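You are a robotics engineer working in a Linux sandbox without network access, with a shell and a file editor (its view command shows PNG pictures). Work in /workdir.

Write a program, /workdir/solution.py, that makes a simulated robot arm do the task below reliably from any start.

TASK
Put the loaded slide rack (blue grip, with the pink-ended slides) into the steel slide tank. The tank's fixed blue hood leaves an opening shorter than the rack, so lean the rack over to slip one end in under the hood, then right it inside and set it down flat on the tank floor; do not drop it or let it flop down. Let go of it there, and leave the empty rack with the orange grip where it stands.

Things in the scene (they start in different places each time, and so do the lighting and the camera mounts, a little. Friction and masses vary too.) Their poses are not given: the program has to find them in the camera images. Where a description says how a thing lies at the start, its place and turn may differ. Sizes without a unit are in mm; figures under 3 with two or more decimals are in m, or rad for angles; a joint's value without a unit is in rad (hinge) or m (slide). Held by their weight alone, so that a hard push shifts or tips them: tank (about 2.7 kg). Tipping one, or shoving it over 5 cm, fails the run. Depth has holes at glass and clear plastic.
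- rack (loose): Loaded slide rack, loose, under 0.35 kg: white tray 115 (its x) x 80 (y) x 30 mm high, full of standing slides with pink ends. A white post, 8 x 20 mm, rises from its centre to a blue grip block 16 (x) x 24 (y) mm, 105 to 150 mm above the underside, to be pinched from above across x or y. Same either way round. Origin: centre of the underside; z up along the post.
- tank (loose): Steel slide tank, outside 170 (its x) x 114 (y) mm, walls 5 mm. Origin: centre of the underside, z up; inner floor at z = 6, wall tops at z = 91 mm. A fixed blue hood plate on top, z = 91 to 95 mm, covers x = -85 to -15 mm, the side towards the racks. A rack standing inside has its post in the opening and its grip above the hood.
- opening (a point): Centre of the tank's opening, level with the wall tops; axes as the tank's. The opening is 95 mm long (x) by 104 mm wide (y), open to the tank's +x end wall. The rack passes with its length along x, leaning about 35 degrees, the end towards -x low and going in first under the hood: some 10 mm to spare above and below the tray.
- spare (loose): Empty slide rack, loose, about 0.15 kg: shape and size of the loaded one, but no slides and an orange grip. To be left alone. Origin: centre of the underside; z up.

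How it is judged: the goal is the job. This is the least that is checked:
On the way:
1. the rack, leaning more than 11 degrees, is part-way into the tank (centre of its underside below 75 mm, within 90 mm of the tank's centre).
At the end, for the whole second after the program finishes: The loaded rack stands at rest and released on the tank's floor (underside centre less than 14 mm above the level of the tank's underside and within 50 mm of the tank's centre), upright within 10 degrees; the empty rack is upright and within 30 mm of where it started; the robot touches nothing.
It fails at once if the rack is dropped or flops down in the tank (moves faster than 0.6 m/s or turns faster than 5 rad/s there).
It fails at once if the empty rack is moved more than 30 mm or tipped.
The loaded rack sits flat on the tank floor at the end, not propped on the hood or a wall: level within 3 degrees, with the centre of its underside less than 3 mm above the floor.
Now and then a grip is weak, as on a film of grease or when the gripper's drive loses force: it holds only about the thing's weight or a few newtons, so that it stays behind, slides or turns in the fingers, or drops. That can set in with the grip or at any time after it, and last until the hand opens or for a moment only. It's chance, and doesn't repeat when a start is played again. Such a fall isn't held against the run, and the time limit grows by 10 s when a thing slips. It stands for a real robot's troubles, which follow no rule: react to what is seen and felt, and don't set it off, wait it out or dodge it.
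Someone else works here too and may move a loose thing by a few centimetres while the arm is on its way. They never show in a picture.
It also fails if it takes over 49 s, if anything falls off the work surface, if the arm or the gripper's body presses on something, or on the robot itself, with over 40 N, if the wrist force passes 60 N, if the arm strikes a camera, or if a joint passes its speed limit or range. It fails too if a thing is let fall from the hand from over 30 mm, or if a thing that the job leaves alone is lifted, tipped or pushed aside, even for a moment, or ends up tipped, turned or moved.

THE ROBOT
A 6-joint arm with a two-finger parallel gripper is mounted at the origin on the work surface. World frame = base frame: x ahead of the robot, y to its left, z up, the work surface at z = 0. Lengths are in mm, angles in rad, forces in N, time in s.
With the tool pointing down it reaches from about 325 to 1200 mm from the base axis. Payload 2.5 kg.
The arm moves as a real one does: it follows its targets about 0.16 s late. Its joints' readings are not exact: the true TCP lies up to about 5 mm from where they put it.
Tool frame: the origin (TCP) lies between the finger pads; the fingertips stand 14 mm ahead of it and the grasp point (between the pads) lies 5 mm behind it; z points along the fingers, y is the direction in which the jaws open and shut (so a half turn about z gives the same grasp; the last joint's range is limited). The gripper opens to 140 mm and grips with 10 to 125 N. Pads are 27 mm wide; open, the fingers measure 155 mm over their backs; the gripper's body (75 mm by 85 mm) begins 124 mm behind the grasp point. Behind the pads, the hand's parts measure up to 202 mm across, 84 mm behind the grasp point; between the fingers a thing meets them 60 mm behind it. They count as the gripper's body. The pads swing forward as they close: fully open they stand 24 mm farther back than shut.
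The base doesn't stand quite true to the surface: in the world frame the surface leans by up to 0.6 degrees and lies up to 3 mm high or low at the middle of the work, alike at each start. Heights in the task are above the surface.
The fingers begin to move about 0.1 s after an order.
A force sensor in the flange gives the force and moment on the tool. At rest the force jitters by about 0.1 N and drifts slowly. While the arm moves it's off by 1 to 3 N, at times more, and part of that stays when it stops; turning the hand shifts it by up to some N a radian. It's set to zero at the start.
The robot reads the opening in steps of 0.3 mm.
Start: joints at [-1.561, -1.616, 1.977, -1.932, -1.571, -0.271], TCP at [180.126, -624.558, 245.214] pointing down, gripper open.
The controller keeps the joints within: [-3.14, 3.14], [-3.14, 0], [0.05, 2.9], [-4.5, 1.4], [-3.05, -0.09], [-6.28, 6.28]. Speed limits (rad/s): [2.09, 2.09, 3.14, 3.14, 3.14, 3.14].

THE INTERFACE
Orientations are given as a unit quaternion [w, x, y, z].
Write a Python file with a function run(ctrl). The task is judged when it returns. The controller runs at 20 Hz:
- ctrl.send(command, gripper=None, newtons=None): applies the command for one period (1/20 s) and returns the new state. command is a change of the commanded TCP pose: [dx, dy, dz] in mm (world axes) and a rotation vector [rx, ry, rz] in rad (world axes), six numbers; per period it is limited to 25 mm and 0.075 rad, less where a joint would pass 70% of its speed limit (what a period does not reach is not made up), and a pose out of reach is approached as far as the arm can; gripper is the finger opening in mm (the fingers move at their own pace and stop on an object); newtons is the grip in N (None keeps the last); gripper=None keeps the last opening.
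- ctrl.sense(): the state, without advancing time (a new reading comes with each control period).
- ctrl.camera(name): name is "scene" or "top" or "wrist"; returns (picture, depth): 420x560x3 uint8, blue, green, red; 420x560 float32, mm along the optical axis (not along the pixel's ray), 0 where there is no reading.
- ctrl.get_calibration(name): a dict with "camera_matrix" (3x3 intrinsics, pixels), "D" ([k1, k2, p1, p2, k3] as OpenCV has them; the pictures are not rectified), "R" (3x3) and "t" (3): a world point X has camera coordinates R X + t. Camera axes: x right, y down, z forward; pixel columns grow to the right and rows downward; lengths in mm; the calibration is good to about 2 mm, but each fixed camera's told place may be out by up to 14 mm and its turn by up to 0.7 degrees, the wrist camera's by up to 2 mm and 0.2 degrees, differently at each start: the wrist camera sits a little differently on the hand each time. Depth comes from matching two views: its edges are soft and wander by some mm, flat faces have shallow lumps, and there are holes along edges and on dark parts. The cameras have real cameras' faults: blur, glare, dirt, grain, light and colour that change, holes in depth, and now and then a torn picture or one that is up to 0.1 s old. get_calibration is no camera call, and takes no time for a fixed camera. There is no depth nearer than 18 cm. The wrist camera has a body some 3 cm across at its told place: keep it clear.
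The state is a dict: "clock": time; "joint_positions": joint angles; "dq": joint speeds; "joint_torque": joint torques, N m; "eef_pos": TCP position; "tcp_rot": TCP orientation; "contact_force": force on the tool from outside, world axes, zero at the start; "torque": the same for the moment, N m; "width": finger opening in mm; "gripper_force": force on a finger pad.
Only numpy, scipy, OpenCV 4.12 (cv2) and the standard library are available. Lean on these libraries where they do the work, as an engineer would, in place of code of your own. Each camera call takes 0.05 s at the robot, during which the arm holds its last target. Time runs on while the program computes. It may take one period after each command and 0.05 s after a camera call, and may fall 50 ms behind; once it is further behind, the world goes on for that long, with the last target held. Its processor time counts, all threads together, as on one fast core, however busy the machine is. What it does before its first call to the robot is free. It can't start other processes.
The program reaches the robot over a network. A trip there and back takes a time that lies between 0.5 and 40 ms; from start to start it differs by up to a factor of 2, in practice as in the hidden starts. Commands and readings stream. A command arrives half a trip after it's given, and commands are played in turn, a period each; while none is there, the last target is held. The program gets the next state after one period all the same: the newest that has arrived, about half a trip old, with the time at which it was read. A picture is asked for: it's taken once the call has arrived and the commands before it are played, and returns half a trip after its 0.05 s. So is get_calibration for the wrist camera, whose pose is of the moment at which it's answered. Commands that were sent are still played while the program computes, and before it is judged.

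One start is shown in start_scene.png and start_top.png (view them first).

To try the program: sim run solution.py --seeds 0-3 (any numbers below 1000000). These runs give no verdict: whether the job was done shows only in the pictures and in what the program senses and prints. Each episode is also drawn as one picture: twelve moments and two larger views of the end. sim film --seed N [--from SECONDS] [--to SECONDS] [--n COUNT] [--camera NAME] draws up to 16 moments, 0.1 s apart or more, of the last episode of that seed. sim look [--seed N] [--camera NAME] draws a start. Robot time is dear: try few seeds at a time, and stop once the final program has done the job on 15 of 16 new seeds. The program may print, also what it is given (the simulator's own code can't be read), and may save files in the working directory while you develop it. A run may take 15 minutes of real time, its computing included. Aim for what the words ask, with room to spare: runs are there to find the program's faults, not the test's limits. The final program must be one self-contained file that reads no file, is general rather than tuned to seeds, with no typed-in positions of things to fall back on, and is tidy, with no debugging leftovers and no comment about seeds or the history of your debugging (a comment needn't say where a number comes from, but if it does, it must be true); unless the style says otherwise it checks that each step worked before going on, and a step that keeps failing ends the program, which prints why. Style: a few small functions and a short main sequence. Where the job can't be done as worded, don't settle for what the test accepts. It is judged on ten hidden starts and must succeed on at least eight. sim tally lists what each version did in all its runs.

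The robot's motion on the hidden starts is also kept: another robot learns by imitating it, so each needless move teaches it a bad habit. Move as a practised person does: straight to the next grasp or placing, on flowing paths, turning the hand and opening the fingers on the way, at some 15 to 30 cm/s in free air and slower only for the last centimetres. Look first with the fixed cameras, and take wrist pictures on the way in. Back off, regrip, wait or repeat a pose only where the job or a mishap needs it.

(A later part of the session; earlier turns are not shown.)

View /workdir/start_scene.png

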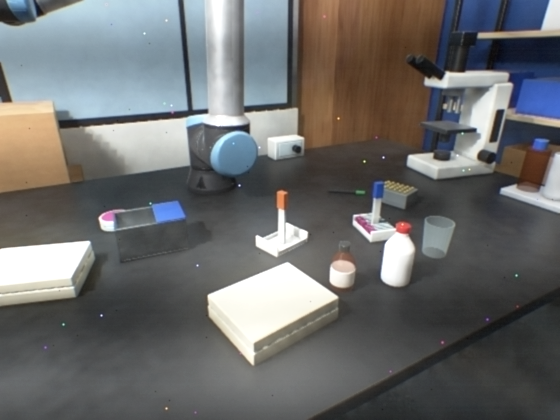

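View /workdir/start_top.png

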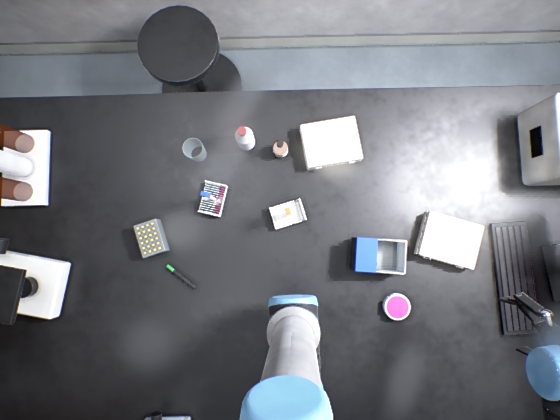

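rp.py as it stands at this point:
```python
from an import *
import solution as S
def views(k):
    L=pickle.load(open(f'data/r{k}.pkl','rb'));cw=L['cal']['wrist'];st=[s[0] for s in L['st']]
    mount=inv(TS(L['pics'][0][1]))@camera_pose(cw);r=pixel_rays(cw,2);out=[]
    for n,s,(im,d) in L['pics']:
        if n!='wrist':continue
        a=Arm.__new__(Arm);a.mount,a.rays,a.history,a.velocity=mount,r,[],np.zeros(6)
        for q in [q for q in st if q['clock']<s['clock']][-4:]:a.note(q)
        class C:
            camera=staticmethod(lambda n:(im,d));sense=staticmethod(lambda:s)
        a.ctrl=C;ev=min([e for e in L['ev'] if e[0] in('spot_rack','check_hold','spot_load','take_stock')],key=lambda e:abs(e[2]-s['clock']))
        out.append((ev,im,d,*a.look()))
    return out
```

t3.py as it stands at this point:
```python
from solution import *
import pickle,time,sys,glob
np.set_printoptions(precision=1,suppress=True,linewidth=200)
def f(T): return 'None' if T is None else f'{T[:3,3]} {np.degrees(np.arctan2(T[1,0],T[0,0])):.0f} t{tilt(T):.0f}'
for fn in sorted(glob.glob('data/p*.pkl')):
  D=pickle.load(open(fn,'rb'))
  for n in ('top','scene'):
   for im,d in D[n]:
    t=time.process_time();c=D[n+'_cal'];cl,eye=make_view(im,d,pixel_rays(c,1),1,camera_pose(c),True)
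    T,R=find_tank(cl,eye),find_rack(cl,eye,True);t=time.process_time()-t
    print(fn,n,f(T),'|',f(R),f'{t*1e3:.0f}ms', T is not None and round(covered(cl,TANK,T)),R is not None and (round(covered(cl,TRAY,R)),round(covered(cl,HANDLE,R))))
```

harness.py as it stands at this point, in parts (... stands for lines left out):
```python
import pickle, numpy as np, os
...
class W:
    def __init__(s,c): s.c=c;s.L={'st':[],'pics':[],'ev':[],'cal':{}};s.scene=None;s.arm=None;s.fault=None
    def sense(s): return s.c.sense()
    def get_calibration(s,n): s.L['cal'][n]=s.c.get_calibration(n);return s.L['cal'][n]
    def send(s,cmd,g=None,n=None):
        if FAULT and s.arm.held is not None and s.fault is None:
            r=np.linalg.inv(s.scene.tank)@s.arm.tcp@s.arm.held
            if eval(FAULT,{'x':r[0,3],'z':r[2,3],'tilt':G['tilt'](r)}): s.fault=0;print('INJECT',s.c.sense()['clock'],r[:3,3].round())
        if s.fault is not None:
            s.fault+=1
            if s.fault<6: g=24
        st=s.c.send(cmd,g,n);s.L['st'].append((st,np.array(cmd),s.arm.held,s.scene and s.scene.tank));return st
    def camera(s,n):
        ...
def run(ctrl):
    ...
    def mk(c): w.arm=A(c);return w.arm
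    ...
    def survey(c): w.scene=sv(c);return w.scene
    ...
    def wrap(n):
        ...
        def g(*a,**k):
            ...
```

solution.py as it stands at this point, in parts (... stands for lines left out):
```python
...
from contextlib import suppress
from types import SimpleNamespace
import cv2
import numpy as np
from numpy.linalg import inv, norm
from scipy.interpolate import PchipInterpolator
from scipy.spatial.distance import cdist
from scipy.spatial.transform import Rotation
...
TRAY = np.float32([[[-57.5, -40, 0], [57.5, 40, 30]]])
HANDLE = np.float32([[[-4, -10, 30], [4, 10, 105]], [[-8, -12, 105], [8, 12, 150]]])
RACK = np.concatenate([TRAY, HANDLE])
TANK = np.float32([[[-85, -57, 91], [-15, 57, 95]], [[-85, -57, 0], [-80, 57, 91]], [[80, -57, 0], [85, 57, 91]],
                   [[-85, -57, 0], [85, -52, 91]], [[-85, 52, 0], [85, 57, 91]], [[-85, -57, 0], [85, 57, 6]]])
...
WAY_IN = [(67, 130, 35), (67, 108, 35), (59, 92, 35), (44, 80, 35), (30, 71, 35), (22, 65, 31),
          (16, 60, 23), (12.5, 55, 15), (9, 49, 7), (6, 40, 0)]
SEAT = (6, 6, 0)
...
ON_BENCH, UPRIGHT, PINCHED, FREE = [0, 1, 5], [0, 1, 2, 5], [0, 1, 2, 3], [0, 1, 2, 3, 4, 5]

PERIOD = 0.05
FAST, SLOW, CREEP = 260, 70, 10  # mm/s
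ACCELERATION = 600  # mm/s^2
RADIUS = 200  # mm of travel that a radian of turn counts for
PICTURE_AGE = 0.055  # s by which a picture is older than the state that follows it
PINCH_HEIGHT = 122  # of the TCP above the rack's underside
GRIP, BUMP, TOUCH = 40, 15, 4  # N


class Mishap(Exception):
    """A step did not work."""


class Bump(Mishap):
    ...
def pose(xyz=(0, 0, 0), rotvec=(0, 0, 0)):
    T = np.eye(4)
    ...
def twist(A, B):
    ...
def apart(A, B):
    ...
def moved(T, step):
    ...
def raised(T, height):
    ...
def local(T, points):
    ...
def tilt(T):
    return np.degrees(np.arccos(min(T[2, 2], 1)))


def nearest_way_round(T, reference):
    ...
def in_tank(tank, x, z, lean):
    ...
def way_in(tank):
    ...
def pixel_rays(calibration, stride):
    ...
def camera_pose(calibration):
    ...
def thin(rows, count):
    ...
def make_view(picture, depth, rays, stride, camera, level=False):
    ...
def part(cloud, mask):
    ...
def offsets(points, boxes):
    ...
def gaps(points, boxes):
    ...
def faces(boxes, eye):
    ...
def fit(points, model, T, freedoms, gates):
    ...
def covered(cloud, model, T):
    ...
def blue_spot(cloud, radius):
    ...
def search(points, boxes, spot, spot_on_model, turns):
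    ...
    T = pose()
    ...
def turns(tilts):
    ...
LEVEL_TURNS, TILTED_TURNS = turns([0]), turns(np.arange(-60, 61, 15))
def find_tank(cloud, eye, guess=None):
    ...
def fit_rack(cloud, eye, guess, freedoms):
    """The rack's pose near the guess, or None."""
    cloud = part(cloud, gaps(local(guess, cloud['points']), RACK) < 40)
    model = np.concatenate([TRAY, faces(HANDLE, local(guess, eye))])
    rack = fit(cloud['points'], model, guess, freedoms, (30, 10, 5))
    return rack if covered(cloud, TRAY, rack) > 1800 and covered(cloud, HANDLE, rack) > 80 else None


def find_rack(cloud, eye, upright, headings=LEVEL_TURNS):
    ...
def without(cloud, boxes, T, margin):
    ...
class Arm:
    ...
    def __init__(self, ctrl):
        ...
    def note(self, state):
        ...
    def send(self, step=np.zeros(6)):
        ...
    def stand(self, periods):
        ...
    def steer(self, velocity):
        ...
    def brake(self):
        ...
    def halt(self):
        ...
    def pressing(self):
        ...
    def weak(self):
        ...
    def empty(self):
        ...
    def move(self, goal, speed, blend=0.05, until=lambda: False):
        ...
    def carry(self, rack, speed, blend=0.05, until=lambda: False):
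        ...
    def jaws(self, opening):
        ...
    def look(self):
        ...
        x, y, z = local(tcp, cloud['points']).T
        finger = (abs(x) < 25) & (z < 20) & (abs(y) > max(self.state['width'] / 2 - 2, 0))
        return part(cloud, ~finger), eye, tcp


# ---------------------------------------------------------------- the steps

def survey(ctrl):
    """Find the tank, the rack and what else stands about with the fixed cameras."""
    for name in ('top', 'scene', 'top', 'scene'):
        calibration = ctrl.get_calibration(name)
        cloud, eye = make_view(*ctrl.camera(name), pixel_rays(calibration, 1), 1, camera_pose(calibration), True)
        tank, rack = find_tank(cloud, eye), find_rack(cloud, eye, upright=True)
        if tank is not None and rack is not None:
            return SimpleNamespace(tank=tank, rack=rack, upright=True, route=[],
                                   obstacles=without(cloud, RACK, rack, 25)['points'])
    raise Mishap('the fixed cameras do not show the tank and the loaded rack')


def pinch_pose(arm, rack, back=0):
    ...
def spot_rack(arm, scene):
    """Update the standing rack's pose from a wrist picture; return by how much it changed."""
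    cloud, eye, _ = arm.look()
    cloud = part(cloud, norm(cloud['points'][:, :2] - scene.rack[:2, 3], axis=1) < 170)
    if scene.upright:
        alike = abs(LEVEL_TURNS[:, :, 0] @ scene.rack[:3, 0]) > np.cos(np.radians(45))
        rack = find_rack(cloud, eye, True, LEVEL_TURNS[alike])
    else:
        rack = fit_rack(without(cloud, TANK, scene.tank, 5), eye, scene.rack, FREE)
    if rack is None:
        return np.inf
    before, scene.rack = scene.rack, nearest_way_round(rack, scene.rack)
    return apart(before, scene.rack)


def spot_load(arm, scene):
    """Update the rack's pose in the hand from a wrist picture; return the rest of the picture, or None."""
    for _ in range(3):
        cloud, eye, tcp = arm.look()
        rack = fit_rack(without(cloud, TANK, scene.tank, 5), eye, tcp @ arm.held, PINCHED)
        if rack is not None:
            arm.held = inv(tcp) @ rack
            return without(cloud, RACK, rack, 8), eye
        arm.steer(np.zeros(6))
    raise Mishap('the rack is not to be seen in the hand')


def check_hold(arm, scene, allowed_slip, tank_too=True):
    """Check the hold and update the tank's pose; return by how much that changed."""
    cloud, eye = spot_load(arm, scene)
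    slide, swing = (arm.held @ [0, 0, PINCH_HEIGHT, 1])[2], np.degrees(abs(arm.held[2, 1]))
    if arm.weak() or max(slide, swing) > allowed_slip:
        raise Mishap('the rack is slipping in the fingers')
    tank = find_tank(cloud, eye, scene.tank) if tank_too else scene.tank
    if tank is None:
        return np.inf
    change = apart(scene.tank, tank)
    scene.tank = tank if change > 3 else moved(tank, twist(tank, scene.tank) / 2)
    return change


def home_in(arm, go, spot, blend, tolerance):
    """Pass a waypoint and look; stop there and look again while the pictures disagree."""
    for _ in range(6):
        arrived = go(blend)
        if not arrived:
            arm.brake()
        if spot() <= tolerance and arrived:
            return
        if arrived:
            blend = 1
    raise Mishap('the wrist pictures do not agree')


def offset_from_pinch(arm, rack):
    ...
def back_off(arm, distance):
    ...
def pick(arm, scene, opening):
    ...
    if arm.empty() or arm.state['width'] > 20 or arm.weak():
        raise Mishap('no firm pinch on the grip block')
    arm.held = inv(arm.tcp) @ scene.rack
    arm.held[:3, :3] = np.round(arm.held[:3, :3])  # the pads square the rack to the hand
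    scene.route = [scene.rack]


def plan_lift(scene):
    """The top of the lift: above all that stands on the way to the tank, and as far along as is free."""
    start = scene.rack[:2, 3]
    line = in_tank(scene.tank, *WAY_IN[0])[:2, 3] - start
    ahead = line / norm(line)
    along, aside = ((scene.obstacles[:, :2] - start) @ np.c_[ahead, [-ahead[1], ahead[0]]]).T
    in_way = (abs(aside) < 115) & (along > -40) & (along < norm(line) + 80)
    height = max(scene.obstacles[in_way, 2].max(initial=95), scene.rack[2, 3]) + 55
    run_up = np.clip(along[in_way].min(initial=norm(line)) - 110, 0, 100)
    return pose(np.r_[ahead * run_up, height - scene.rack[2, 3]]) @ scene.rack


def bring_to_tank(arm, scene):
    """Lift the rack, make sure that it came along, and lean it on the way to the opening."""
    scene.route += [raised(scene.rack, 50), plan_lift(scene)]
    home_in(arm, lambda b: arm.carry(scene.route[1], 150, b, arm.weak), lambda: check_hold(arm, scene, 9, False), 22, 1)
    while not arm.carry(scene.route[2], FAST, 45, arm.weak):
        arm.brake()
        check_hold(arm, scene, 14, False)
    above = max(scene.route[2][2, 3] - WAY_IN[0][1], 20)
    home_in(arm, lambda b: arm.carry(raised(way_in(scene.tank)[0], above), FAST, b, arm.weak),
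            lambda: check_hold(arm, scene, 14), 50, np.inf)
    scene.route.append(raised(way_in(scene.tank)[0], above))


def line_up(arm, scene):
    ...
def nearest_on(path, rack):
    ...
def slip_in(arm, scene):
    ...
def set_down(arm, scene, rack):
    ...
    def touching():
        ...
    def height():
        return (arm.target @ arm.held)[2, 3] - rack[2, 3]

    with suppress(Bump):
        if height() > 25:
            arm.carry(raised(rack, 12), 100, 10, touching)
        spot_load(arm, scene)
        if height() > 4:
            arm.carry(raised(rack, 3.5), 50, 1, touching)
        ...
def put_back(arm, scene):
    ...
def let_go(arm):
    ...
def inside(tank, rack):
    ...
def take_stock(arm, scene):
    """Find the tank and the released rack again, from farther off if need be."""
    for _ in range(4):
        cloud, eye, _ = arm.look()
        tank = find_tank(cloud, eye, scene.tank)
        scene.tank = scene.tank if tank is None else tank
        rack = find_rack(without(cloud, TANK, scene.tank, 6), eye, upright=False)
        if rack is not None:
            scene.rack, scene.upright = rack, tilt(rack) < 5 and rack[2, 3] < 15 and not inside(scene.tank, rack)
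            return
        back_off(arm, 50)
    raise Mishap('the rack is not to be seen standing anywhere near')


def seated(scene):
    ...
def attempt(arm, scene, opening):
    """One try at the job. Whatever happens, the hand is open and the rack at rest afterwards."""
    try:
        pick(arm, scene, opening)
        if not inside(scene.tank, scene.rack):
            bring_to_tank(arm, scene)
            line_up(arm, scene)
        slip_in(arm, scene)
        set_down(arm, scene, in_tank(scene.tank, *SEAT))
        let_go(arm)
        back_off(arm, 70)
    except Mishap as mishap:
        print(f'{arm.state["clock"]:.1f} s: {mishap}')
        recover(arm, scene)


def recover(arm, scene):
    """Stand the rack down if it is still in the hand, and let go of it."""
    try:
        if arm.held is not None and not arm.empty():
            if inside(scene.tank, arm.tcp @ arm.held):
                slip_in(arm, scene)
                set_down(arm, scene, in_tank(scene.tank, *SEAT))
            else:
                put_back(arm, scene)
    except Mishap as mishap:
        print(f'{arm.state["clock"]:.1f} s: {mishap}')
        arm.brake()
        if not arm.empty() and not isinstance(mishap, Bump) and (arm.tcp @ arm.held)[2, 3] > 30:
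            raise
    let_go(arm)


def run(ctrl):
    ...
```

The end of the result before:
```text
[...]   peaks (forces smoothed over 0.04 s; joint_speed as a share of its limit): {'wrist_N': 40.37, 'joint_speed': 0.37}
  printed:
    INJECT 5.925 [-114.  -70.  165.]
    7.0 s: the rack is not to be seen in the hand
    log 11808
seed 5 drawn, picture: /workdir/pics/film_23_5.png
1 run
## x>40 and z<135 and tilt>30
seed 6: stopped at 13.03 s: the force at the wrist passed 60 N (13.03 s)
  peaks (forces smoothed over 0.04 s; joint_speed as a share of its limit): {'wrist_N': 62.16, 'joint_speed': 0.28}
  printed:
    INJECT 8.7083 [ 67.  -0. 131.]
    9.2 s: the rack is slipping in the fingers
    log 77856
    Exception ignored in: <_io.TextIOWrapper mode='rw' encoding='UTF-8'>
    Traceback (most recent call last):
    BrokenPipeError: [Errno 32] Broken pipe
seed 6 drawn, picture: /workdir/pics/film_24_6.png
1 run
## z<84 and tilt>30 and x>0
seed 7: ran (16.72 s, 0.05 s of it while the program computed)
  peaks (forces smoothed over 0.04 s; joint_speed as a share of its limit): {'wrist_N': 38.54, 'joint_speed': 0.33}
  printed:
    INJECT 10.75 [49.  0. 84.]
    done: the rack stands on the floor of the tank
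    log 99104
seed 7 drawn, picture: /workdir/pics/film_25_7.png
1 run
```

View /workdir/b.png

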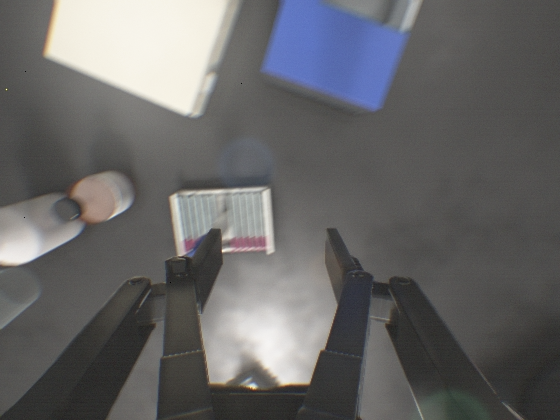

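```bash
cd /workdir; python3 an.py 11808 77856 99104 | grep -v -E "^(spot_rack +[234])"; sim film --seed 6 --from 8.6 --to 13 --n 12; sim film --seed 5 --from 5.8 --to 10.6 --n 12
```

View /workdir/a.png

View /workdir/pics/film_23_5.png

View /workdir/pics/film_24_6.png

```text
== 11808
pick           0.07- 4.51 None tcpz 125 | rack held [  0.4  -1.3 123.4] [0. 0.] | tank [ 551.9 -250.7    0.1] -100.6 t0.0
check_hold     4.81- 4.88 0.0 tcpz 143 | rack held [ -0.1   1.5 123.4] [ 0.  -0.3] | tank [ 551.9 -250.7    0.1] -100.6 t0.0
check_hold     6.67- 7.03 None tcpz 267 | rack held [ -0.1   1.5 123.4] [ 0.  -0.3] | tank [ 551.9 -250.7    0.1] -100.6 t0.0
bring_to_tank  4.51- 7.03 None tcpz 267 | rack held [ -0.1   1.5 123.4] [ 0.  -0.3] | tank [ 551.9 -250.7    0.1] -100.6 t0.0
let_go         7.03- 7.33 None tcpz 267 | rack [493.7 -55.9   2. ] 66.3 t0.0 | tank [ 551.9 -250.7    0.1] -100.6 t0.0
take_stock     7.33- 7.39 None tcpz 267 | rack [731.6 -92.3  46.3] 3.1 t89.8 | tank [ 555.8 -254.9    2.7] -99.9 t0.0
spot_rack     10.24-10.30 inf tcpz 84 | rack [731.6 -92.3  46.3] 3.1 t89.8 | tank [ 555.8 -254.9    2.7] -99.9 t0.0
== 77856
pick           0.07- 5.28 None tcpz 126 | rack held [  0.1  -1.8 122.5] [0. 0.] | tank [ 449.3 -304.5    0.6] -95.1 t0.0
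check_hold     5.58- 5.65 0.0 tcpz 142 | rack held [  0.6  -0.4 122.9] [ 0.  -0.2] | tank [ 449.3 -304.5    0.6] -95.1 t0.0
check_hold     7.85- 7.92 5.3 tcpz 263 | rack held [  1.    2.  123.1] [ 0.  -0.4] | tank [ 450.  -301.3    4.8] -95.5 t0.0
bring_to_tank  5.28- 7.92 None tcpz 263 | rack held [  1.    2.  123.1] [ 0.  -0.4] | tank [ 450.  -301.3    4.8] -95.5 t0.0
check_hold     8.17- 8.23 1.2 tcpz 257 | rack held [  1.5   1.6 123. ] [ 0.  -0.7] | tank [ 449.4 -301.5    4.7] -95.6 t0.0
check_hold     8.43- 8.49 6.0 tcpz 248 | rack held [  0.9   1.6 122.9] [ 0.  -0.4] | tank [ 446.8 -306.3    2.1] -96.1 t0.0
check_hold     8.64- 8.71 4.8 tcpz 237 | rack held [  1.5   1.7 123. ] [ 0.  -0.7] | tank [ 448.3 -302.5    4.6] -95.7 t0.0
check_hold     9.11- 9.17 None tcpz 235 | rack held [  2.1  24.  152.2] [ 0.  -0.2] | tank [ 448.3 -302.5    4.6] -95.7 t0.0
line_up        7.92- 9.17 None tcpz 235 | rack held [  2.1  24.  152.2] [ 0.  -0.2] | tank [ 448.3 -302.5    4.6] -95.7 t0.0
spot_load     12.62-12.68 None tcpz 187 | rack held [  2.3  23.8 152.8] [0.  0.3] | tank [ 448.3 -302.5    4.6] -95.7 t0.0
min clearance [ 8.4 66.9 -1.2 92.1 35. ] max |y| 1.4
== 99104
spot_rack      5.28- 5.34 1.2 tcpz 130 | rack [487.  190.2   1.7] 148.1 t0.0 | tank [ 442.8 -285.9   -0.2] -102.1 t0.0
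pick           0.07- 5.79 None tcpz 125 | rack held [  0.3   0.  123. ] [-0. -0.] | tank [ 442.8 -285.9   -0.2] -102.1 t0.0
check_hold     6.09- 6.15 0.0 tcpz 141 | rack held [  0.2   1.4 122.7] [ 0.  -0.1] | tank [ 442.8 -285.9   -0.2] -102.1 t0.0
check_hold     8.90- 8.97 5.1 tcpz 301 | rack held [  0.9   1.1 122.6] [ 0.  -0.4] | tank [ 439.4 -284.9    3.5] -102.7 t0.0
bring_to_tank  5.79- 8.97 None tcpz 301 | rack held [  0.9   1.1 122.6] [ 0.  -0.4] | tank [ 439.4 -284.9    3.5] -102.7 t0.0
check_hold     9.37- 9.43 1.0 tcpz 273 | rack held [  0.6  -0.2 122.7] [-0.  -0.3] | tank [ 439.2 -284.7    3.2] -102.6 t0.0
check_hold     9.68- 9.74 0.9 tcpz 248 | rack held [  0.8  -0.2 122.5] [ 0.  -0.3] | tank [ 439.2 -284.4    3.6] -102.5 t0.0
line_up        8.97- 9.74 None tcpz 248 | rack held [  0.8  -0.2 122.5] [ 0.  -0.3] | tank [ 439.2 -284.4    3.6] -102.5 t0.0
spot_load     10.59-10.65 None tcpz 191 | rack held [  0.   -0.2 122.4] [0.  0.1] | tank [ 439.2 -284.4    3.6] -102.5 t0.0
spot_load     10.90-10.97 None tcpz 180 | rack held [  1.4   3.4 128.7] [-0.  -0.4] | tank [ 439.2 -284.4    3.6] -102.5 t0.0
spot_load     11.27-11.33 None tcpz 179 | rack held [  1.5   5.9 159.8] [-0.  -0.3] | tank [ 439.2 -284.4    3.6] -102.5 t0.0
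slip_in        9.74-13.58 None tcpz 208 | rack held [  1.5   5.9 159.8] [-0.  -0.3] | tank [ 439.2 -284.4    3.6] -102.5 t0.0
spot_load     13.78-13.96 None tcpz 191 | rack held [  1.9   6.  160.4] [-0.  -0.4] | tank [ 439.2 -284.4    3.6] -102.5 t0.0
set_down      13.58-14.31 None tcpz 178 | rack held [  1.9   6.  160.4] [-0.  -0.4] | tank [ 439.2 -284.4    3.6] -102.5 t0.0
let_go        14.31-14.56 None tcpz 178 | rack [487.  190.2   1.7] 148.1 t0.0 | tank [ 439.2 -284.4    3.6] -102.5 t0.0
take_stock    15.31-15.38 None tcpz 246 | rack [ 439.2 -283.9   10. ] 77.6 t2.4 | tank [ 439.8 -284.1    3.8] -102.5 t0.0
min clearance [-1.9 33.6 -0.2 40.3 30.7] max |y| 1.4
picture: /workdir/pics/part_0_6.png
picture: /workdir/pics/part_1_5.png
```

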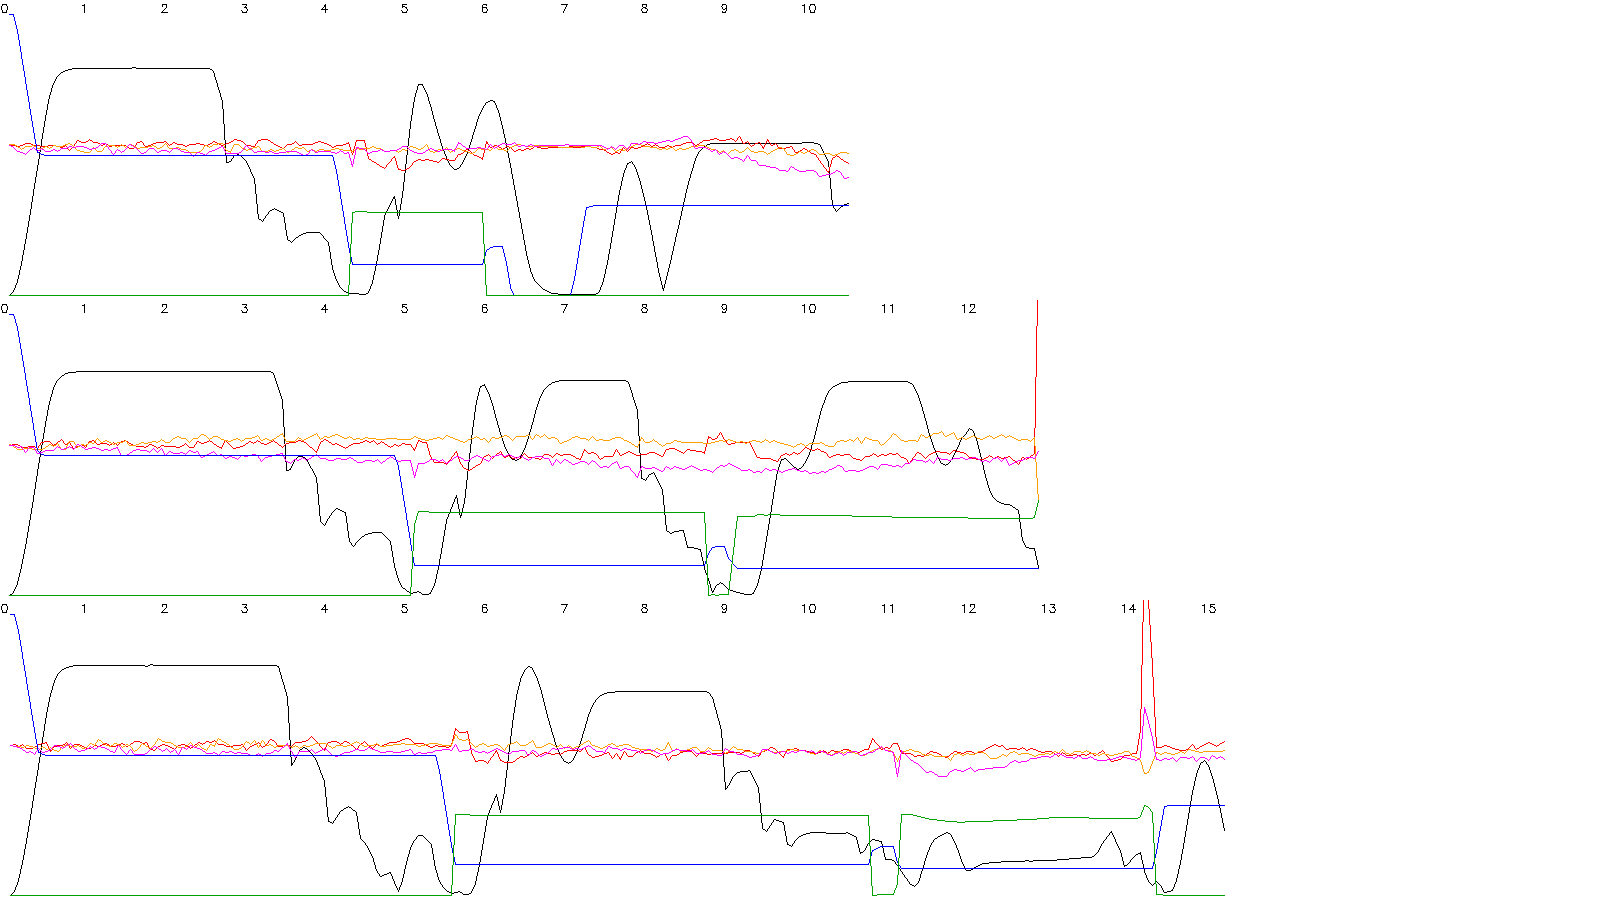

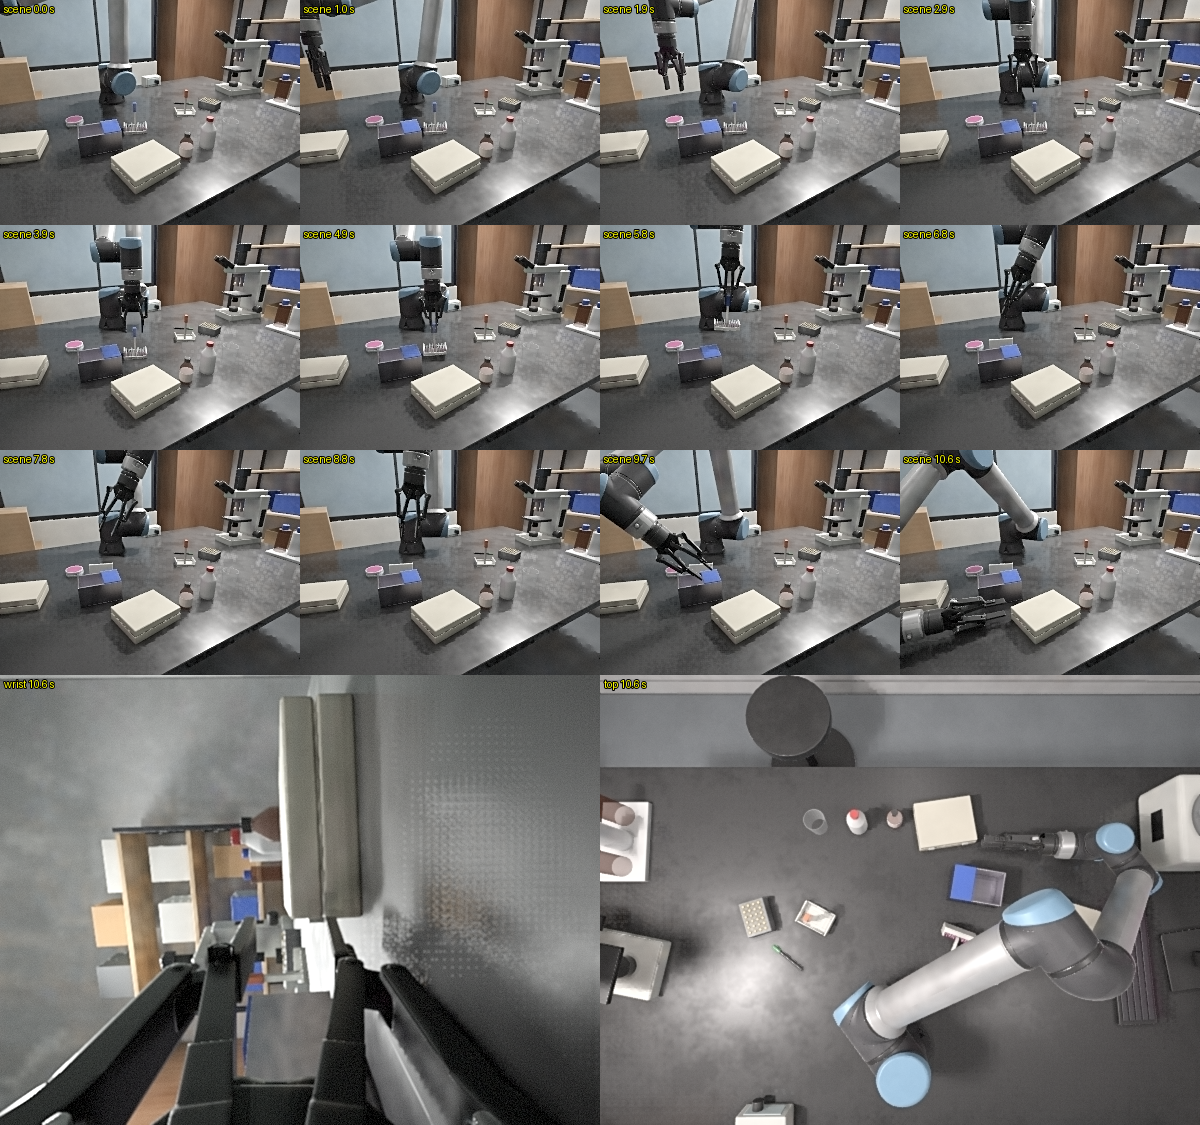

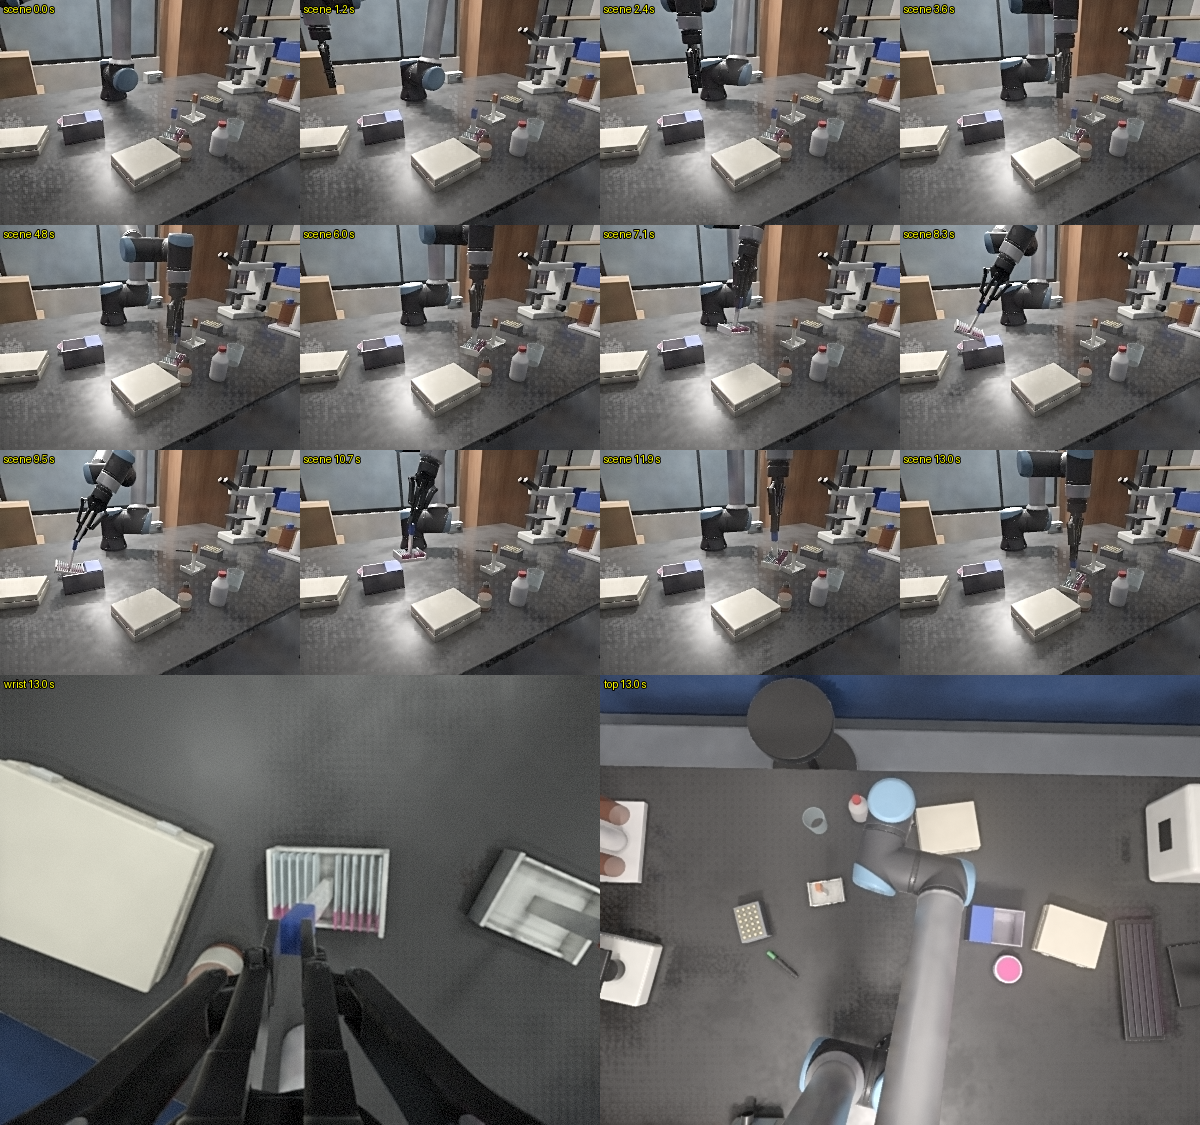

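```bash
cd /workdir; python3 - <<'E'
s=open('solution.py').read()
def rep(a,b):
    global s
    assert s.count(a)==1,a
    s=s.replace(a,b)
rep("GRIP, BUMP, TOUCH = 40, 15, 4  # N","GRIP, BUMP, TOUCH = 30, 15, 4  # N")
rep('''    return rack if covered(cloud, TRAY, rack) > 1800 and covered(cloud, HANDLE, rack) > 80 else None''',
'''    blue = part(cloud, cloud['blueness'] > 0.05)
    plausible = covered(cloud, TRAY, rack) > 1800 and covered(blue, HANDLE, rack) > 60 and tilt(rack) < 55
    return rack if plausible else None''')
rep('''        rack = fit_rack(without(cloud, TANK, scene.tank, 5), eye, tcp @ arm.held, PINCHED)
        if rack is not None:
''','''        load = without(cloud, TANK, scene.tank, 5)
        rack = fit_rack(load, eye, tcp @ arm.held, PINCHED)
        if rack is None or apart(pinch_pose(arm, rack), tcp) > 7:  # once it has slipped, it may sit askew
            rack = fit_rack(load, eye, tcp @ arm.held if rack is None else rack, FREE)
        if rack is not None:
''')
rep('''    slide, swing = (arm.held @ [0, 0, PINCH_HEIGHT, 1])[2], np.degrees(abs(arm.held[2, 1]))
''','''    slide, swing = (arm.held @ [0, 0, PINCH_HEIGHT, 1])[2], 180 - tilt(arm.held)
''')
rep("np.arccos(min(T[2, 2], 1))","np.arccos(np.clip(T[2, 2], -1, 1))")
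rep('''            arm.carry(raised(rack, 12), 100, 10, touching)''','''            arm.carry(raised(rack, 10), 100, 9, touching)''')
rep("arm.carry(raised(rack, 3.5), 50, 1, touching)","arm.carry(raised(rack, 3), 30, 1, touching)")
rep('''        arm.brake()
        if not arm.empty() and not isinstance(mishap, Bump) and (arm.tcp @ arm.held)[2, 3] > 30:
            raise
''','''        arm.brake()
        if not arm.empty():
            raise
''')
rep('''def survey(ctrl):''','''def fixed_view(ctrl, name):
    calibration = ctrl.get_calibration(name)
    return make_view(*ctrl.camera(name), pixel_rays(calibration, 1), 1, camera_pose(calibration), level=True)


def survey(ctrl):''')
rep('''        calibration = ctrl.get_calibration(name)
        cloud, eye = make_view(*ctrl.camera(name), pixel_rays(calibration, 1), 1, camera_pose(calibration), True)
''','''        cloud, eye = fixed_view(ctrl, name)
''')
rep('''    for _ in range(4):
        cloud, eye, _ = arm.look()
        tank = find_tank''','''    for fixed_camera in (None, 'scene', 'top', 'scene'):
        cloud, eye, _ = arm.look()
        tank = find_tank''')
rep('''upright=False)
        if rack is not None:''','''upright=False)
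        if rack is None and fixed_camera:
            rack = find_rack(*fixed_view(arm.ctrl, fixed_camera), upright=True)
        if rack is not None:''')
rep("'the rack is not to be seen standing anywhere near'","'the rack is not to be seen standing; it may have fallen on its side'")
open('solution.py','w').write(s)
E
cat > t6.py <<'E'
from rp import *
for k in sys.argv[1:]:
  for ev,im,d,cl,eye,tcp in views(k):
    if ev[0]=='take_stock': R=find_rack(without(cl,TANK,ev[5],6),eye,False);print(k,'stock',f(R));cv2.imwrite('b.png',im)
    elif ev[6] is not None:
      l=without(cl,TANK,ev[5],5);R=fit_rack(l,eye,tcp@ev[6],FREE)
      if R is None: print(k,round(ev[1],1),None);continue
      h=inv(tcp)@R;print(k,round(ev[1],1),h[:3,3],np.degrees(h[2,:2]),round(covered(l,TRAY,R)),round(covered(part(l,l['blueness']>.05),HANDLE,R)))
E
python3 t6.py 77856 99104 46784 40928 11808; sed -i "s/covered(cl,HANDLE,R)/covered(part(cl,cl['blueness']>.05),HANDLE,R)/" t3.py; python3 t3.py | cut -d'|' -f2 | awk '{print $NF}' | tr '\n' ' '
```

View /workdir/b.png

```text
77856 5.6 [  0.9   0.8 123.1] [ 0.7 -0.5] 7535 368
77856 7.8 [  1.3   0.2 123.1] [-0.1 -0.5] 7148 366
77856 8.2 [  1.5   1.4 123. ] [-0.  -0.7] 6993 360
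77856 8.4 [  1.    1.5 122.9] [ 0.  -0.4] 7195 368
77856 8.6 [  1.5   2.1 123. ] [-0.2 -0.7] 7159 373
77856 9.1 [  2.5  40.3 153.4] [-13.5  -0.5] 6957 313
77856 12.6 [  2.5  33.7 155.3] [-12.7  -0.8] 7104 328
99104 6.1 [  0.2   0.5 122.7] [-0.3 -0.2] 7563 419
99104 8.9 [  0.9   1.1 122.6] [-0.1 -0.4] 7050 467
99104 9.4 [  0.6   0.1 122.7] [-0.4 -0.3] 7061 495
99104 9.7 [  0.9   0.3 122.5] [-0.6 -0.3] 6995 482
99104 10.6 [  0.4   1.3 122.6] [-1.7 -0.1] 7218 409
99104 10.9 [  1.2   6.1 128.7] [-0.6 -0.4] 5495 499
99104 11.3 [  1.7  27.3 157.5] [-9.2 -0.9] 2635 389
99104 13.8 [  1.5  27.6 157.6] [-10.7  -0.6] 3190 460
99104 13.8 [  2.   23.2 158.5] [-7.9 -1.6] 3327 457
99104 stock [ 439.2 -283.9   10. ] 77.6 t2.4
46784 6.1 [  0.    0.8 121.5] [-0.4 -0.1] 7373 370
46784 9.2 [  0.3   0.7 120.6] [-0.  -0.2] 6939 123
46784 9.7 [  0.7  -0.1 121.7] [ 0.2 -0.4] 7063 360
46784 10.0 [  0.3   1.1 121.5] [-0.4 -0.3] 7046 332
46784 10.9 [  0.3   1.3 121.5] [-1.6 -0.2] 7095 343
46784 13.3 [  0.6  -0.8 121.7] [ 1.2 -0.3] 4662 364
46784 stock [ 578.8 -223.     6.8] 70.2 t2.8
40928 stock [503.9 182.8   1.8] 140.9 t0.1
40928 stock [504.7 181.6   2.1] 141.1 t0.6
40928 stock [ 520.6 -123.4   45.7] 68.4 t3.9
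40928 stock [ 519.2 -125.3    8.6] 68.7 t3.1
11808 4.8 [ -0.1   2.5 123.4] [ 0.2 -0.3] 7029 329
11808 6.7 None
11808 6.7 None
11808 6.7 None
11808 stock None
205) 238) 1293) 1211) 272) 249) 618) 669) 311) 280) 944) 940) 449) 448) 389) 408) 406) 435) 762) 785) 267) 218) 351) 382) 353) 386) 730) 752) 414) 357) 731) 572)
```

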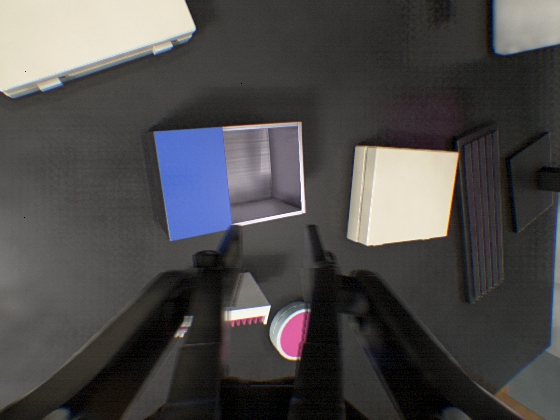

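```bash
cd /workdir; sed -i 's/if s.fault<6: g=24/if s.fault<5: g=45/' harness.py; i=4; for f in "z>110 and x<-100" "x>-10 and z>120" "x>40 and z<125 and tilt>30" "z<84 and tilt>30 and x>0"; do echo "$f" > fault.txt; echo "## $f"; sim run harness.py --seeds $i; i=$((i+1)); done; rm fault.txt; python3 an.py 46784 11808 77856 99104 | awk '/==/{n=0} /let_go/{n=1} n||/==/' | cut -c1-150
```

```text
## z>110 and x<-100
seed 4: ran (21.31 s)
  peaks (forces smoothed over 0.04 s; joint_speed as a share of its limit): {'wrist_N': 11.48, 'joint_speed': 0.34}
  printed:
    INJECT 6.7 [-450. -252.  111.]
    7.6 s: the rack is not to be seen in the hand
    done: the rack stands on the floor of the tank
    log 46784
seed 4 drawn, picture: /workdir/pics/film_26_4.png
1 run
## x>-10 and z>120
seed 5: ran (11.52 s)
  peaks (forces smoothed over 0.04 s; joint_speed as a share of its limit): {'wrist_N': 4.66, 'joint_speed': 0.27}
  printed:
    INJECT 6.3917 [ -2. -29. 155.]
    7.3 s: the rack is not to be seen in the hand
    stopped: the rack is not to be seen standing; it may have fallen on its side
    log 11808
seed 5 drawn, picture: /workdir/pics/film_27_5.png
1 run
## x>40 and z<125 and tilt>30
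seed 6: ran (15.92 s)
  peaks (forces smoothed over 0.04 s; joint_speed as a share of its limit): {'wrist_N': 13.81, 'joint_speed': 0.28}
  printed:
    INJECT 8.7917 [ 66.   0. 123.]
    done: the rack stands on the floor of the tank
    log 77856
seed 6 drawn, picture: /workdir/pics/film_28_6.png
1 run
## z<84 and tilt>30 and x>0
seed 7: ran (18.59 s)
  peaks (forces smoothed over 0.04 s; joint_speed as a share of its limit): {'wrist_N': 5.31, 'joint_speed': 0.49}
  printed:
    INJECT 10.35 [48.  0. 83.]
    11.2 s: the rack slipped out of the hand
    16.4 s: no firm pinch on the grip block
    done: the rack stands on the floor of the tank
    log 99104
seed 7 drawn, picture: /workdir/pics/film_29_7.png
1 run
== 46784
let_go         7.64- 7.94 None tcpz 321 | rack [488.  301.5   0.2] 147.3 t0.0 | tank [ 574.6 -206.6   -0.3] -109.6 t0.0
take_stock     7.94- 8.00 None tcpz 321 | rack [486.9 344.   -0.3] 150.4 t0.4 | tank [ 574.6 -206.6   -0.3] -109.6 t0.0
spot_rack      8.45- 8.52 13.6 tcpz 280 | rack [486.2 349.8 -12.6] 149.6 t0.0 | tank [ 574.6 -206.6   -0.3] -109.6 t0.0
spot_rack      9.12- 9.18 13.4 tcpz 183 | rack [487.5 343.9  -0.6] 150.6 t0.0 | tank [ 574.6 -206.6   -0.3] -109.6 t0.0
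spot_rack      9.38- 9.44 2.6 tcpz 161 | rack [487.9 343.4   0.2] 148.9 t0.0 | tank [ 574.6 -206.6   -0.3] -109.6 t0.0
spot_rack      9.89- 9.96 1.7 tcpz 128 | rack [486.9 344.1  -0.4] 149.7 t0.0 | tank [ 574.6 -206.6   -0.3] -109.6 t0.0
pick           8.00-10.31 None tcpz 123 | rack held [  0.2   1.4 123.2] [-0. -0.] | tank [ 574.6 -206.6   -0.3] -109.6 t0.0
check_hold    10.61-10.67 0.0 tcpz 139 | rack held [  0.4   1.  123.1] [-0.  -0.3] | tank [ 574.6 -206.6   -0.3] -109.6 t0.0
check_hold    13.77-13.83 11.2 tcpz 311 | rack held [  0.1  -0.  122.2] [-0.  -0.1] | tank [ 582.6 -214.3    0.3] -109.3 t0.0
bring_to_tank 10.31-13.83 None tcpz 311 | rack held [  0.1  -0.  122.2] [-0.  -0.1] | tank [ 582.6 -214.3    0.3] -109.3 t0.0
check_hold    14.33-14.40 0.8 tcpz 268 | rack held [  0.    0.1 123.1] [ 0.  -0.1] | tank [ 582.5 -214.     0.1] -109.3 t0.0
check_hold    14.65-14.71 0.8 tcpz 243 | rack held [  0.4   0.1 123. ] [ 0.  -0.2] | tank [ 582.4 -213.9    0.5] -109.1 t0.0
line_up       13.83-14.71 None tcpz 243 | rack held [  0.4   0.1 123. ] [ 0.  -0.2] | tank [ 582.4 -213.9    0.5] -109.1 t0.0
spot_load     15.56-15.62 None tcpz 187 | rack held [ -0.    0.1 122.8] [ 0. -0.] | tank [ 582.4 -213.9    0.5] -109.1 t0.0
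slip_in       14.71-17.77 None tcpz 168 | rack held [ -0.    0.1 122.8] [ 0. -0.] | tank [ 582.4 -213.9    0.5] -109.1 t0.0
spot_load     18.02-18.09 None tcpz 153 | rack held [ -0.2  -0.5 123.1] [0.  0.1] | tank [ 582.4 -213.9    0.5] -109.1 t0.0
set_down      17.77-18.94 None tcpz 130 | rack held [ -0.2  -0.5 123.1] [0.  0.1] | tank [ 582.4 -213.9    0.5] -109.1 t0.0
let_go        18.94-19.19 None tcpz 130 | rack [486.9 344.1  -0.4] 149.7 t0.0 | tank [ 582.4 -213.9    0.5] -109.1 t0.0
take_stock    19.94-20.01 None tcpz 198 | rack [ 578.8 -224.2    9. ] 71.3 t3.1 | tank [ 583.8 -212.7    2.8] -109.1 t0.0
min clearance [ 9.  22.5 -0.4 64.9 31.1] max |y| 0.5
== 11808
let_go         7.34- 7.64 None tcpz 251 | rack [493.7 -55.9   2. ] 66.3 t0.0 | tank [ 555.  -255.6    2.3] -99.8 t0.0
take_stock     7.64-10.22 None tcpz 413 | rack [493.7 -55.9   2. ] 66.3 t0.0 | tank [ 554.9 -254.6    3. ] -99.8 t0.0
== 77856
let_go        13.54-13.79 None tcpz 151 | rack [664.6  49.2   3.3] 122.6 t0.0 | tank [ 449.4 -301.7    4.8] -95.6 t0.0
take_stock    14.54-14.61 None tcpz 219 | rack [ 448.  -312.2   11. ] 83.3 t1.4 | tank [ 448.7 -302.8    4.9] -95.7 t0.0
min clearance [ 2.8 61.7 -1.5 83.4 30.6] max |y| 1.5
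== 99104
let_go        11.22-11.52 None tcpz 182 | rack [486.6 190.4   1.8] 147.5 t0.0 | tank [ 439.5 -284.4    3.5] -102.6 t0.0
take_stock    11.52-12.19 None tcpz 220 | rack [ 422.8 -313.8   10.7] 149.8 t8.5 | tank [ 439.7 -284.5    3.1] -102.4 t0.0
spot_rack     13.29-13.36 30.5 tcpz 227 | rack [ 403.1 -306.9   15. ] 161.6 t14.2 | tank [ 439.7 -284.5    3.1] -102.4 t0.0
spot_rack     13.96-14.03 7.1 tcpz 196 | rack [ 398.3 -303.4   15.4] 162.6 t16.5 | tank [ 439.7 -284.5    3.1] -102.4 t0.0
spot_rack     14.32-14.38 6.2 tcpz 174 | rack [ 396.  -306.6   16.2] 165.6 t17.3 | tank [ 439.7 -284.5    3.1] -102.4 t0.0
spot_rack     14.93-15.00 31.8 tcpz 137 | rack [ 392.1 -323.1   19. ] -176.1 t21.3 | tank [ 439.7 -284.5    3.1] -102.4 t0.0
spot_rack     16.00-16.07 6.8 tcpz 133 | rack [ 391.  -323.2   18.9] -171.0 t21.1 | tank [ 439.7 -284.5    3.1] -102.4 t0.0
pick          12.19-16.37 None tcpz 133 | rack [ 391.  -323.2   18.9] -171.0 t21.1 | tank [ 439.7 -284.5    3.1] -102.4 t0.0
let_go        16.37-16.52 None tcpz 133 | rack [ 391.  -323.2   18.9] -171.0 t21.1 | tank [ 439.7 -284.5    3.1] -102.4 t0.0
take_stock    16.52-16.58 None tcpz 133 | rack [ 430.4 -299.4   10.1] 85.6 t1.0 | tank [ 437.9 -284.1    4.3] -102.0 t0.0
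min clearance [ 3.9 35.4  1.8 64.9 34.7] max |y| 1.8
```

```bash
cd /workdir; cat > t7.py <<'E'
import pickle,cv2,numpy as np
L=pickle.load(open('data/r99104.pkl','rb'));P=[p for p in L['pics'] if p[1]['clock']>11.5]
A=[p[2][0] for p in P[:3]]
L=pickle.load(open('data/r11808.pkl','rb'));P=[p for p in L['pics'] if p[1]['clock']>7.6]
cv2.imwrite('b.png',np.vstack([np.hstack(A),np.hstack([p[2][0] for p in P[:3]])]))
E
python3 t7.py
```

View /workdir/b.png

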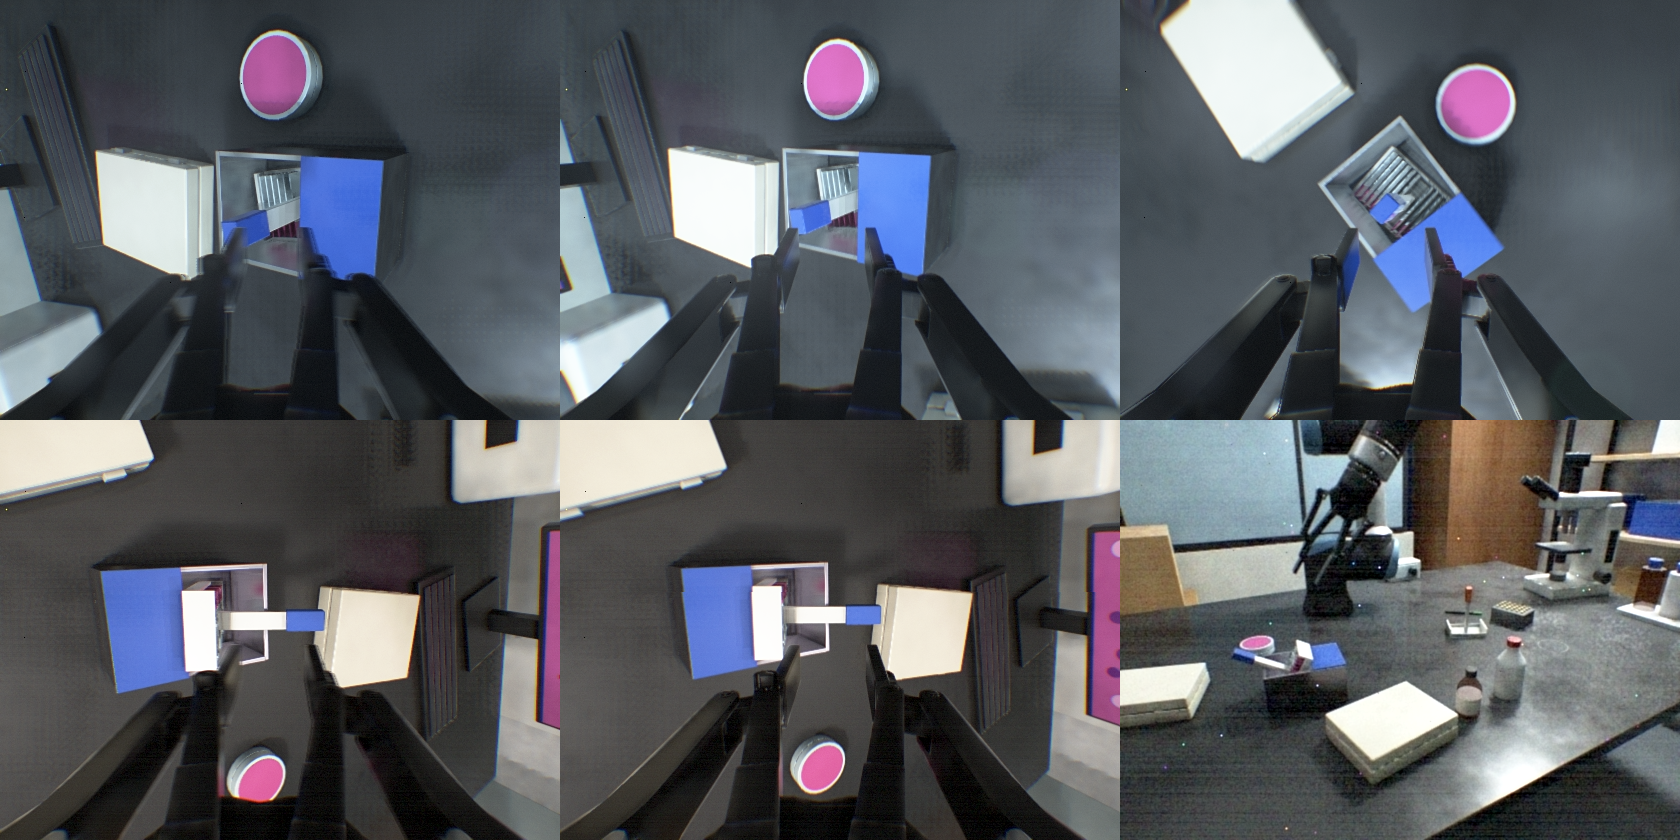

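```bash
cd /workdir; python3 - <<'E'
s=open('solution.py').read()
def rep(a,b):
    global s
    assert s.count(a)==1,a
    s=s.replace(a,b)
rep("rack = fit_rack(without(cloud, TANK, scene.tank, 5), eye, scene.rack, FREE)","rack = find_rack(without(cloud, TANK, scene.tank, 6), eye, False)")
rep("obstacles=without(cloud, RACK, rack, 25)['points'])","obstacles=without(part(cloud, cloud['height'] > 25), RACK, rack, 25)['points'])")
a=s.index("def plan_lift");b=s.index("def bring_to_tank")
s=s[:a]+'''def plan_climb(arm, scene):
    """The top of the climb: above all that stands on the way to the tank, and as far along as is free."""
    start = nearest_way_round(scene.rack, arm.target @ arm.held)
    way = twist(start, nearest_way_round(in_tank(scene.tank, *WAY_IN[0]), start))
    length = norm(way[:2])
    ahead = way[:2] / length
    along, aside = ((scene.obstacles[:, :2] - start[:2, 3]) @ np.c_[ahead, [-ahead[1], ahead[0]]]).T
    in_way = (abs(aside) < 115) & (along > -40) & (along < length + 80)
    top = moved(start, way * max(along[in_way].min(initial=length) - 115, 0) / length)
    top[2, 3] = max(scene.obstacles[in_way, 2].max(initial=95), start[2, 3]) + 55
    return top


'''+s[b:]
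rep("plan_lift(scene)]","plan_climb(arm, scene)]")
rep('''        if not arm.empty():
            raise
    let_go(arm)
''','''        if not arm.empty():
            raise
    fell_from = arm.tcp @ arm.held if arm.held is not None and arm.empty() else None
    let_go(arm)
    if fell_from is not None and tilt(fell_from) > 8:
        back_off(arm, 50)
        heading = np.arctan2(fell_from[1, 0], fell_from[0, 0])
        below = pose(fell_from[:3, 3], (0, 0, heading))
        arm.move(pinch_pose(arm, below, max(165 - below[2, 3], 0)), FAST)
''')
rep('''    """Stand the rack down if it is still in the hand, and let go of it."""''','''    """Stand the rack down if it is still in the hand; if it fell from a leaning hand, look straight down on it."""''')
rep("One try at the job. Whatever happens, the hand is open and the rack at rest afterwards.","One try at the job, which ends with the hand open.")
open('solution.py','w').write(s)
E
echo "z<84 and tilt>30 and x>0" > fault.txt; sim run harness.py --seeds 7; rm fault.txt; sim run harness.py --seeds 10-14
```

```text
seed 7: ran (16.63 s)
  peaks (forces smoothed over 0.04 s; joint_speed as a share of its limit): {'wrist_N': 5.22, 'joint_speed': 0.41}
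  printed:
    6.4 s: the rack is slipping in the fingers
    INJECT 12.4583 [49. -1. 84.]
    13.3 s: the rack slipped out of the hand
    done: the rack stands on the floor of the tank
    log 99104
seed 7 drawn, picture: /workdir/pics/film_30_7.png
1 run
seed 10: ran (18.87 s, 0.12 s of it while the program computed)
  peaks (forces smoothed over 0.04 s; joint_speed as a share of its limit): {'wrist_N': 13.05, 'joint_speed': 0.29}
  printed:
    6.2 s: the rack is slipping in the fingers
    6.9 s: the rack slipped out of the hand
    done: the rack stands on the floor of the tank
    log 5760
seed 11: ran (15.3 s, 0.06 s of it while the program computed)
  peaks (forces smoothed over 0.04 s; joint_speed as a share of its limit): {'wrist_N': 14.96, 'joint_speed': 0.34}
  printed:
    done: the rack stands on the floor of the tank
    log 78848
seed 12: ran (16.59 s, 0.05 s of it while the program computed)
  peaks (forces smoothed over 0.04 s; joint_speed as a share of its limit): {'wrist_N': 9.12, 'joint_speed': 0.34}
  printed:
    done: the rack stands on the floor of the tank
    log 45600
seed 13: ran (16.5 s)
  peaks (forces smoothed over 0.04 s; joint_speed as a share of its limit): {'wrist_N': 13.91, 'joint_speed': 0.29}; upsets: ['rack was moved 32 mm at 3.8 s']
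  printed:
    done: the rack stands on the floor of the tank
    log 52768
seed 14: ran (17.87 s, 0.06 s of it while the program computed)
  peaks (forces smoothed over 0.04 s; joint_speed as a share of its limit): {'wrist_N': 9.04, 'joint_speed': 0.26}
  printed:
    5.7 s: the rack is slipping in the fingers
    6.4 s: the rack slipped out of the hand
    done: the rack stands on the floor of the tank
    log 16192
seed 10 drawn, picture: /workdir/pics/film_35_10.png
seed 11 drawn, picture: /workdir/pics/film_35_11.png
seed 12 drawn, picture: /workdir/pics/film_35_12.png
seed 13 drawn, picture: /workdir/pics/film_35_13.png
seed 14 drawn, picture: /workdir/pics/film_35_14.png
5 run
```

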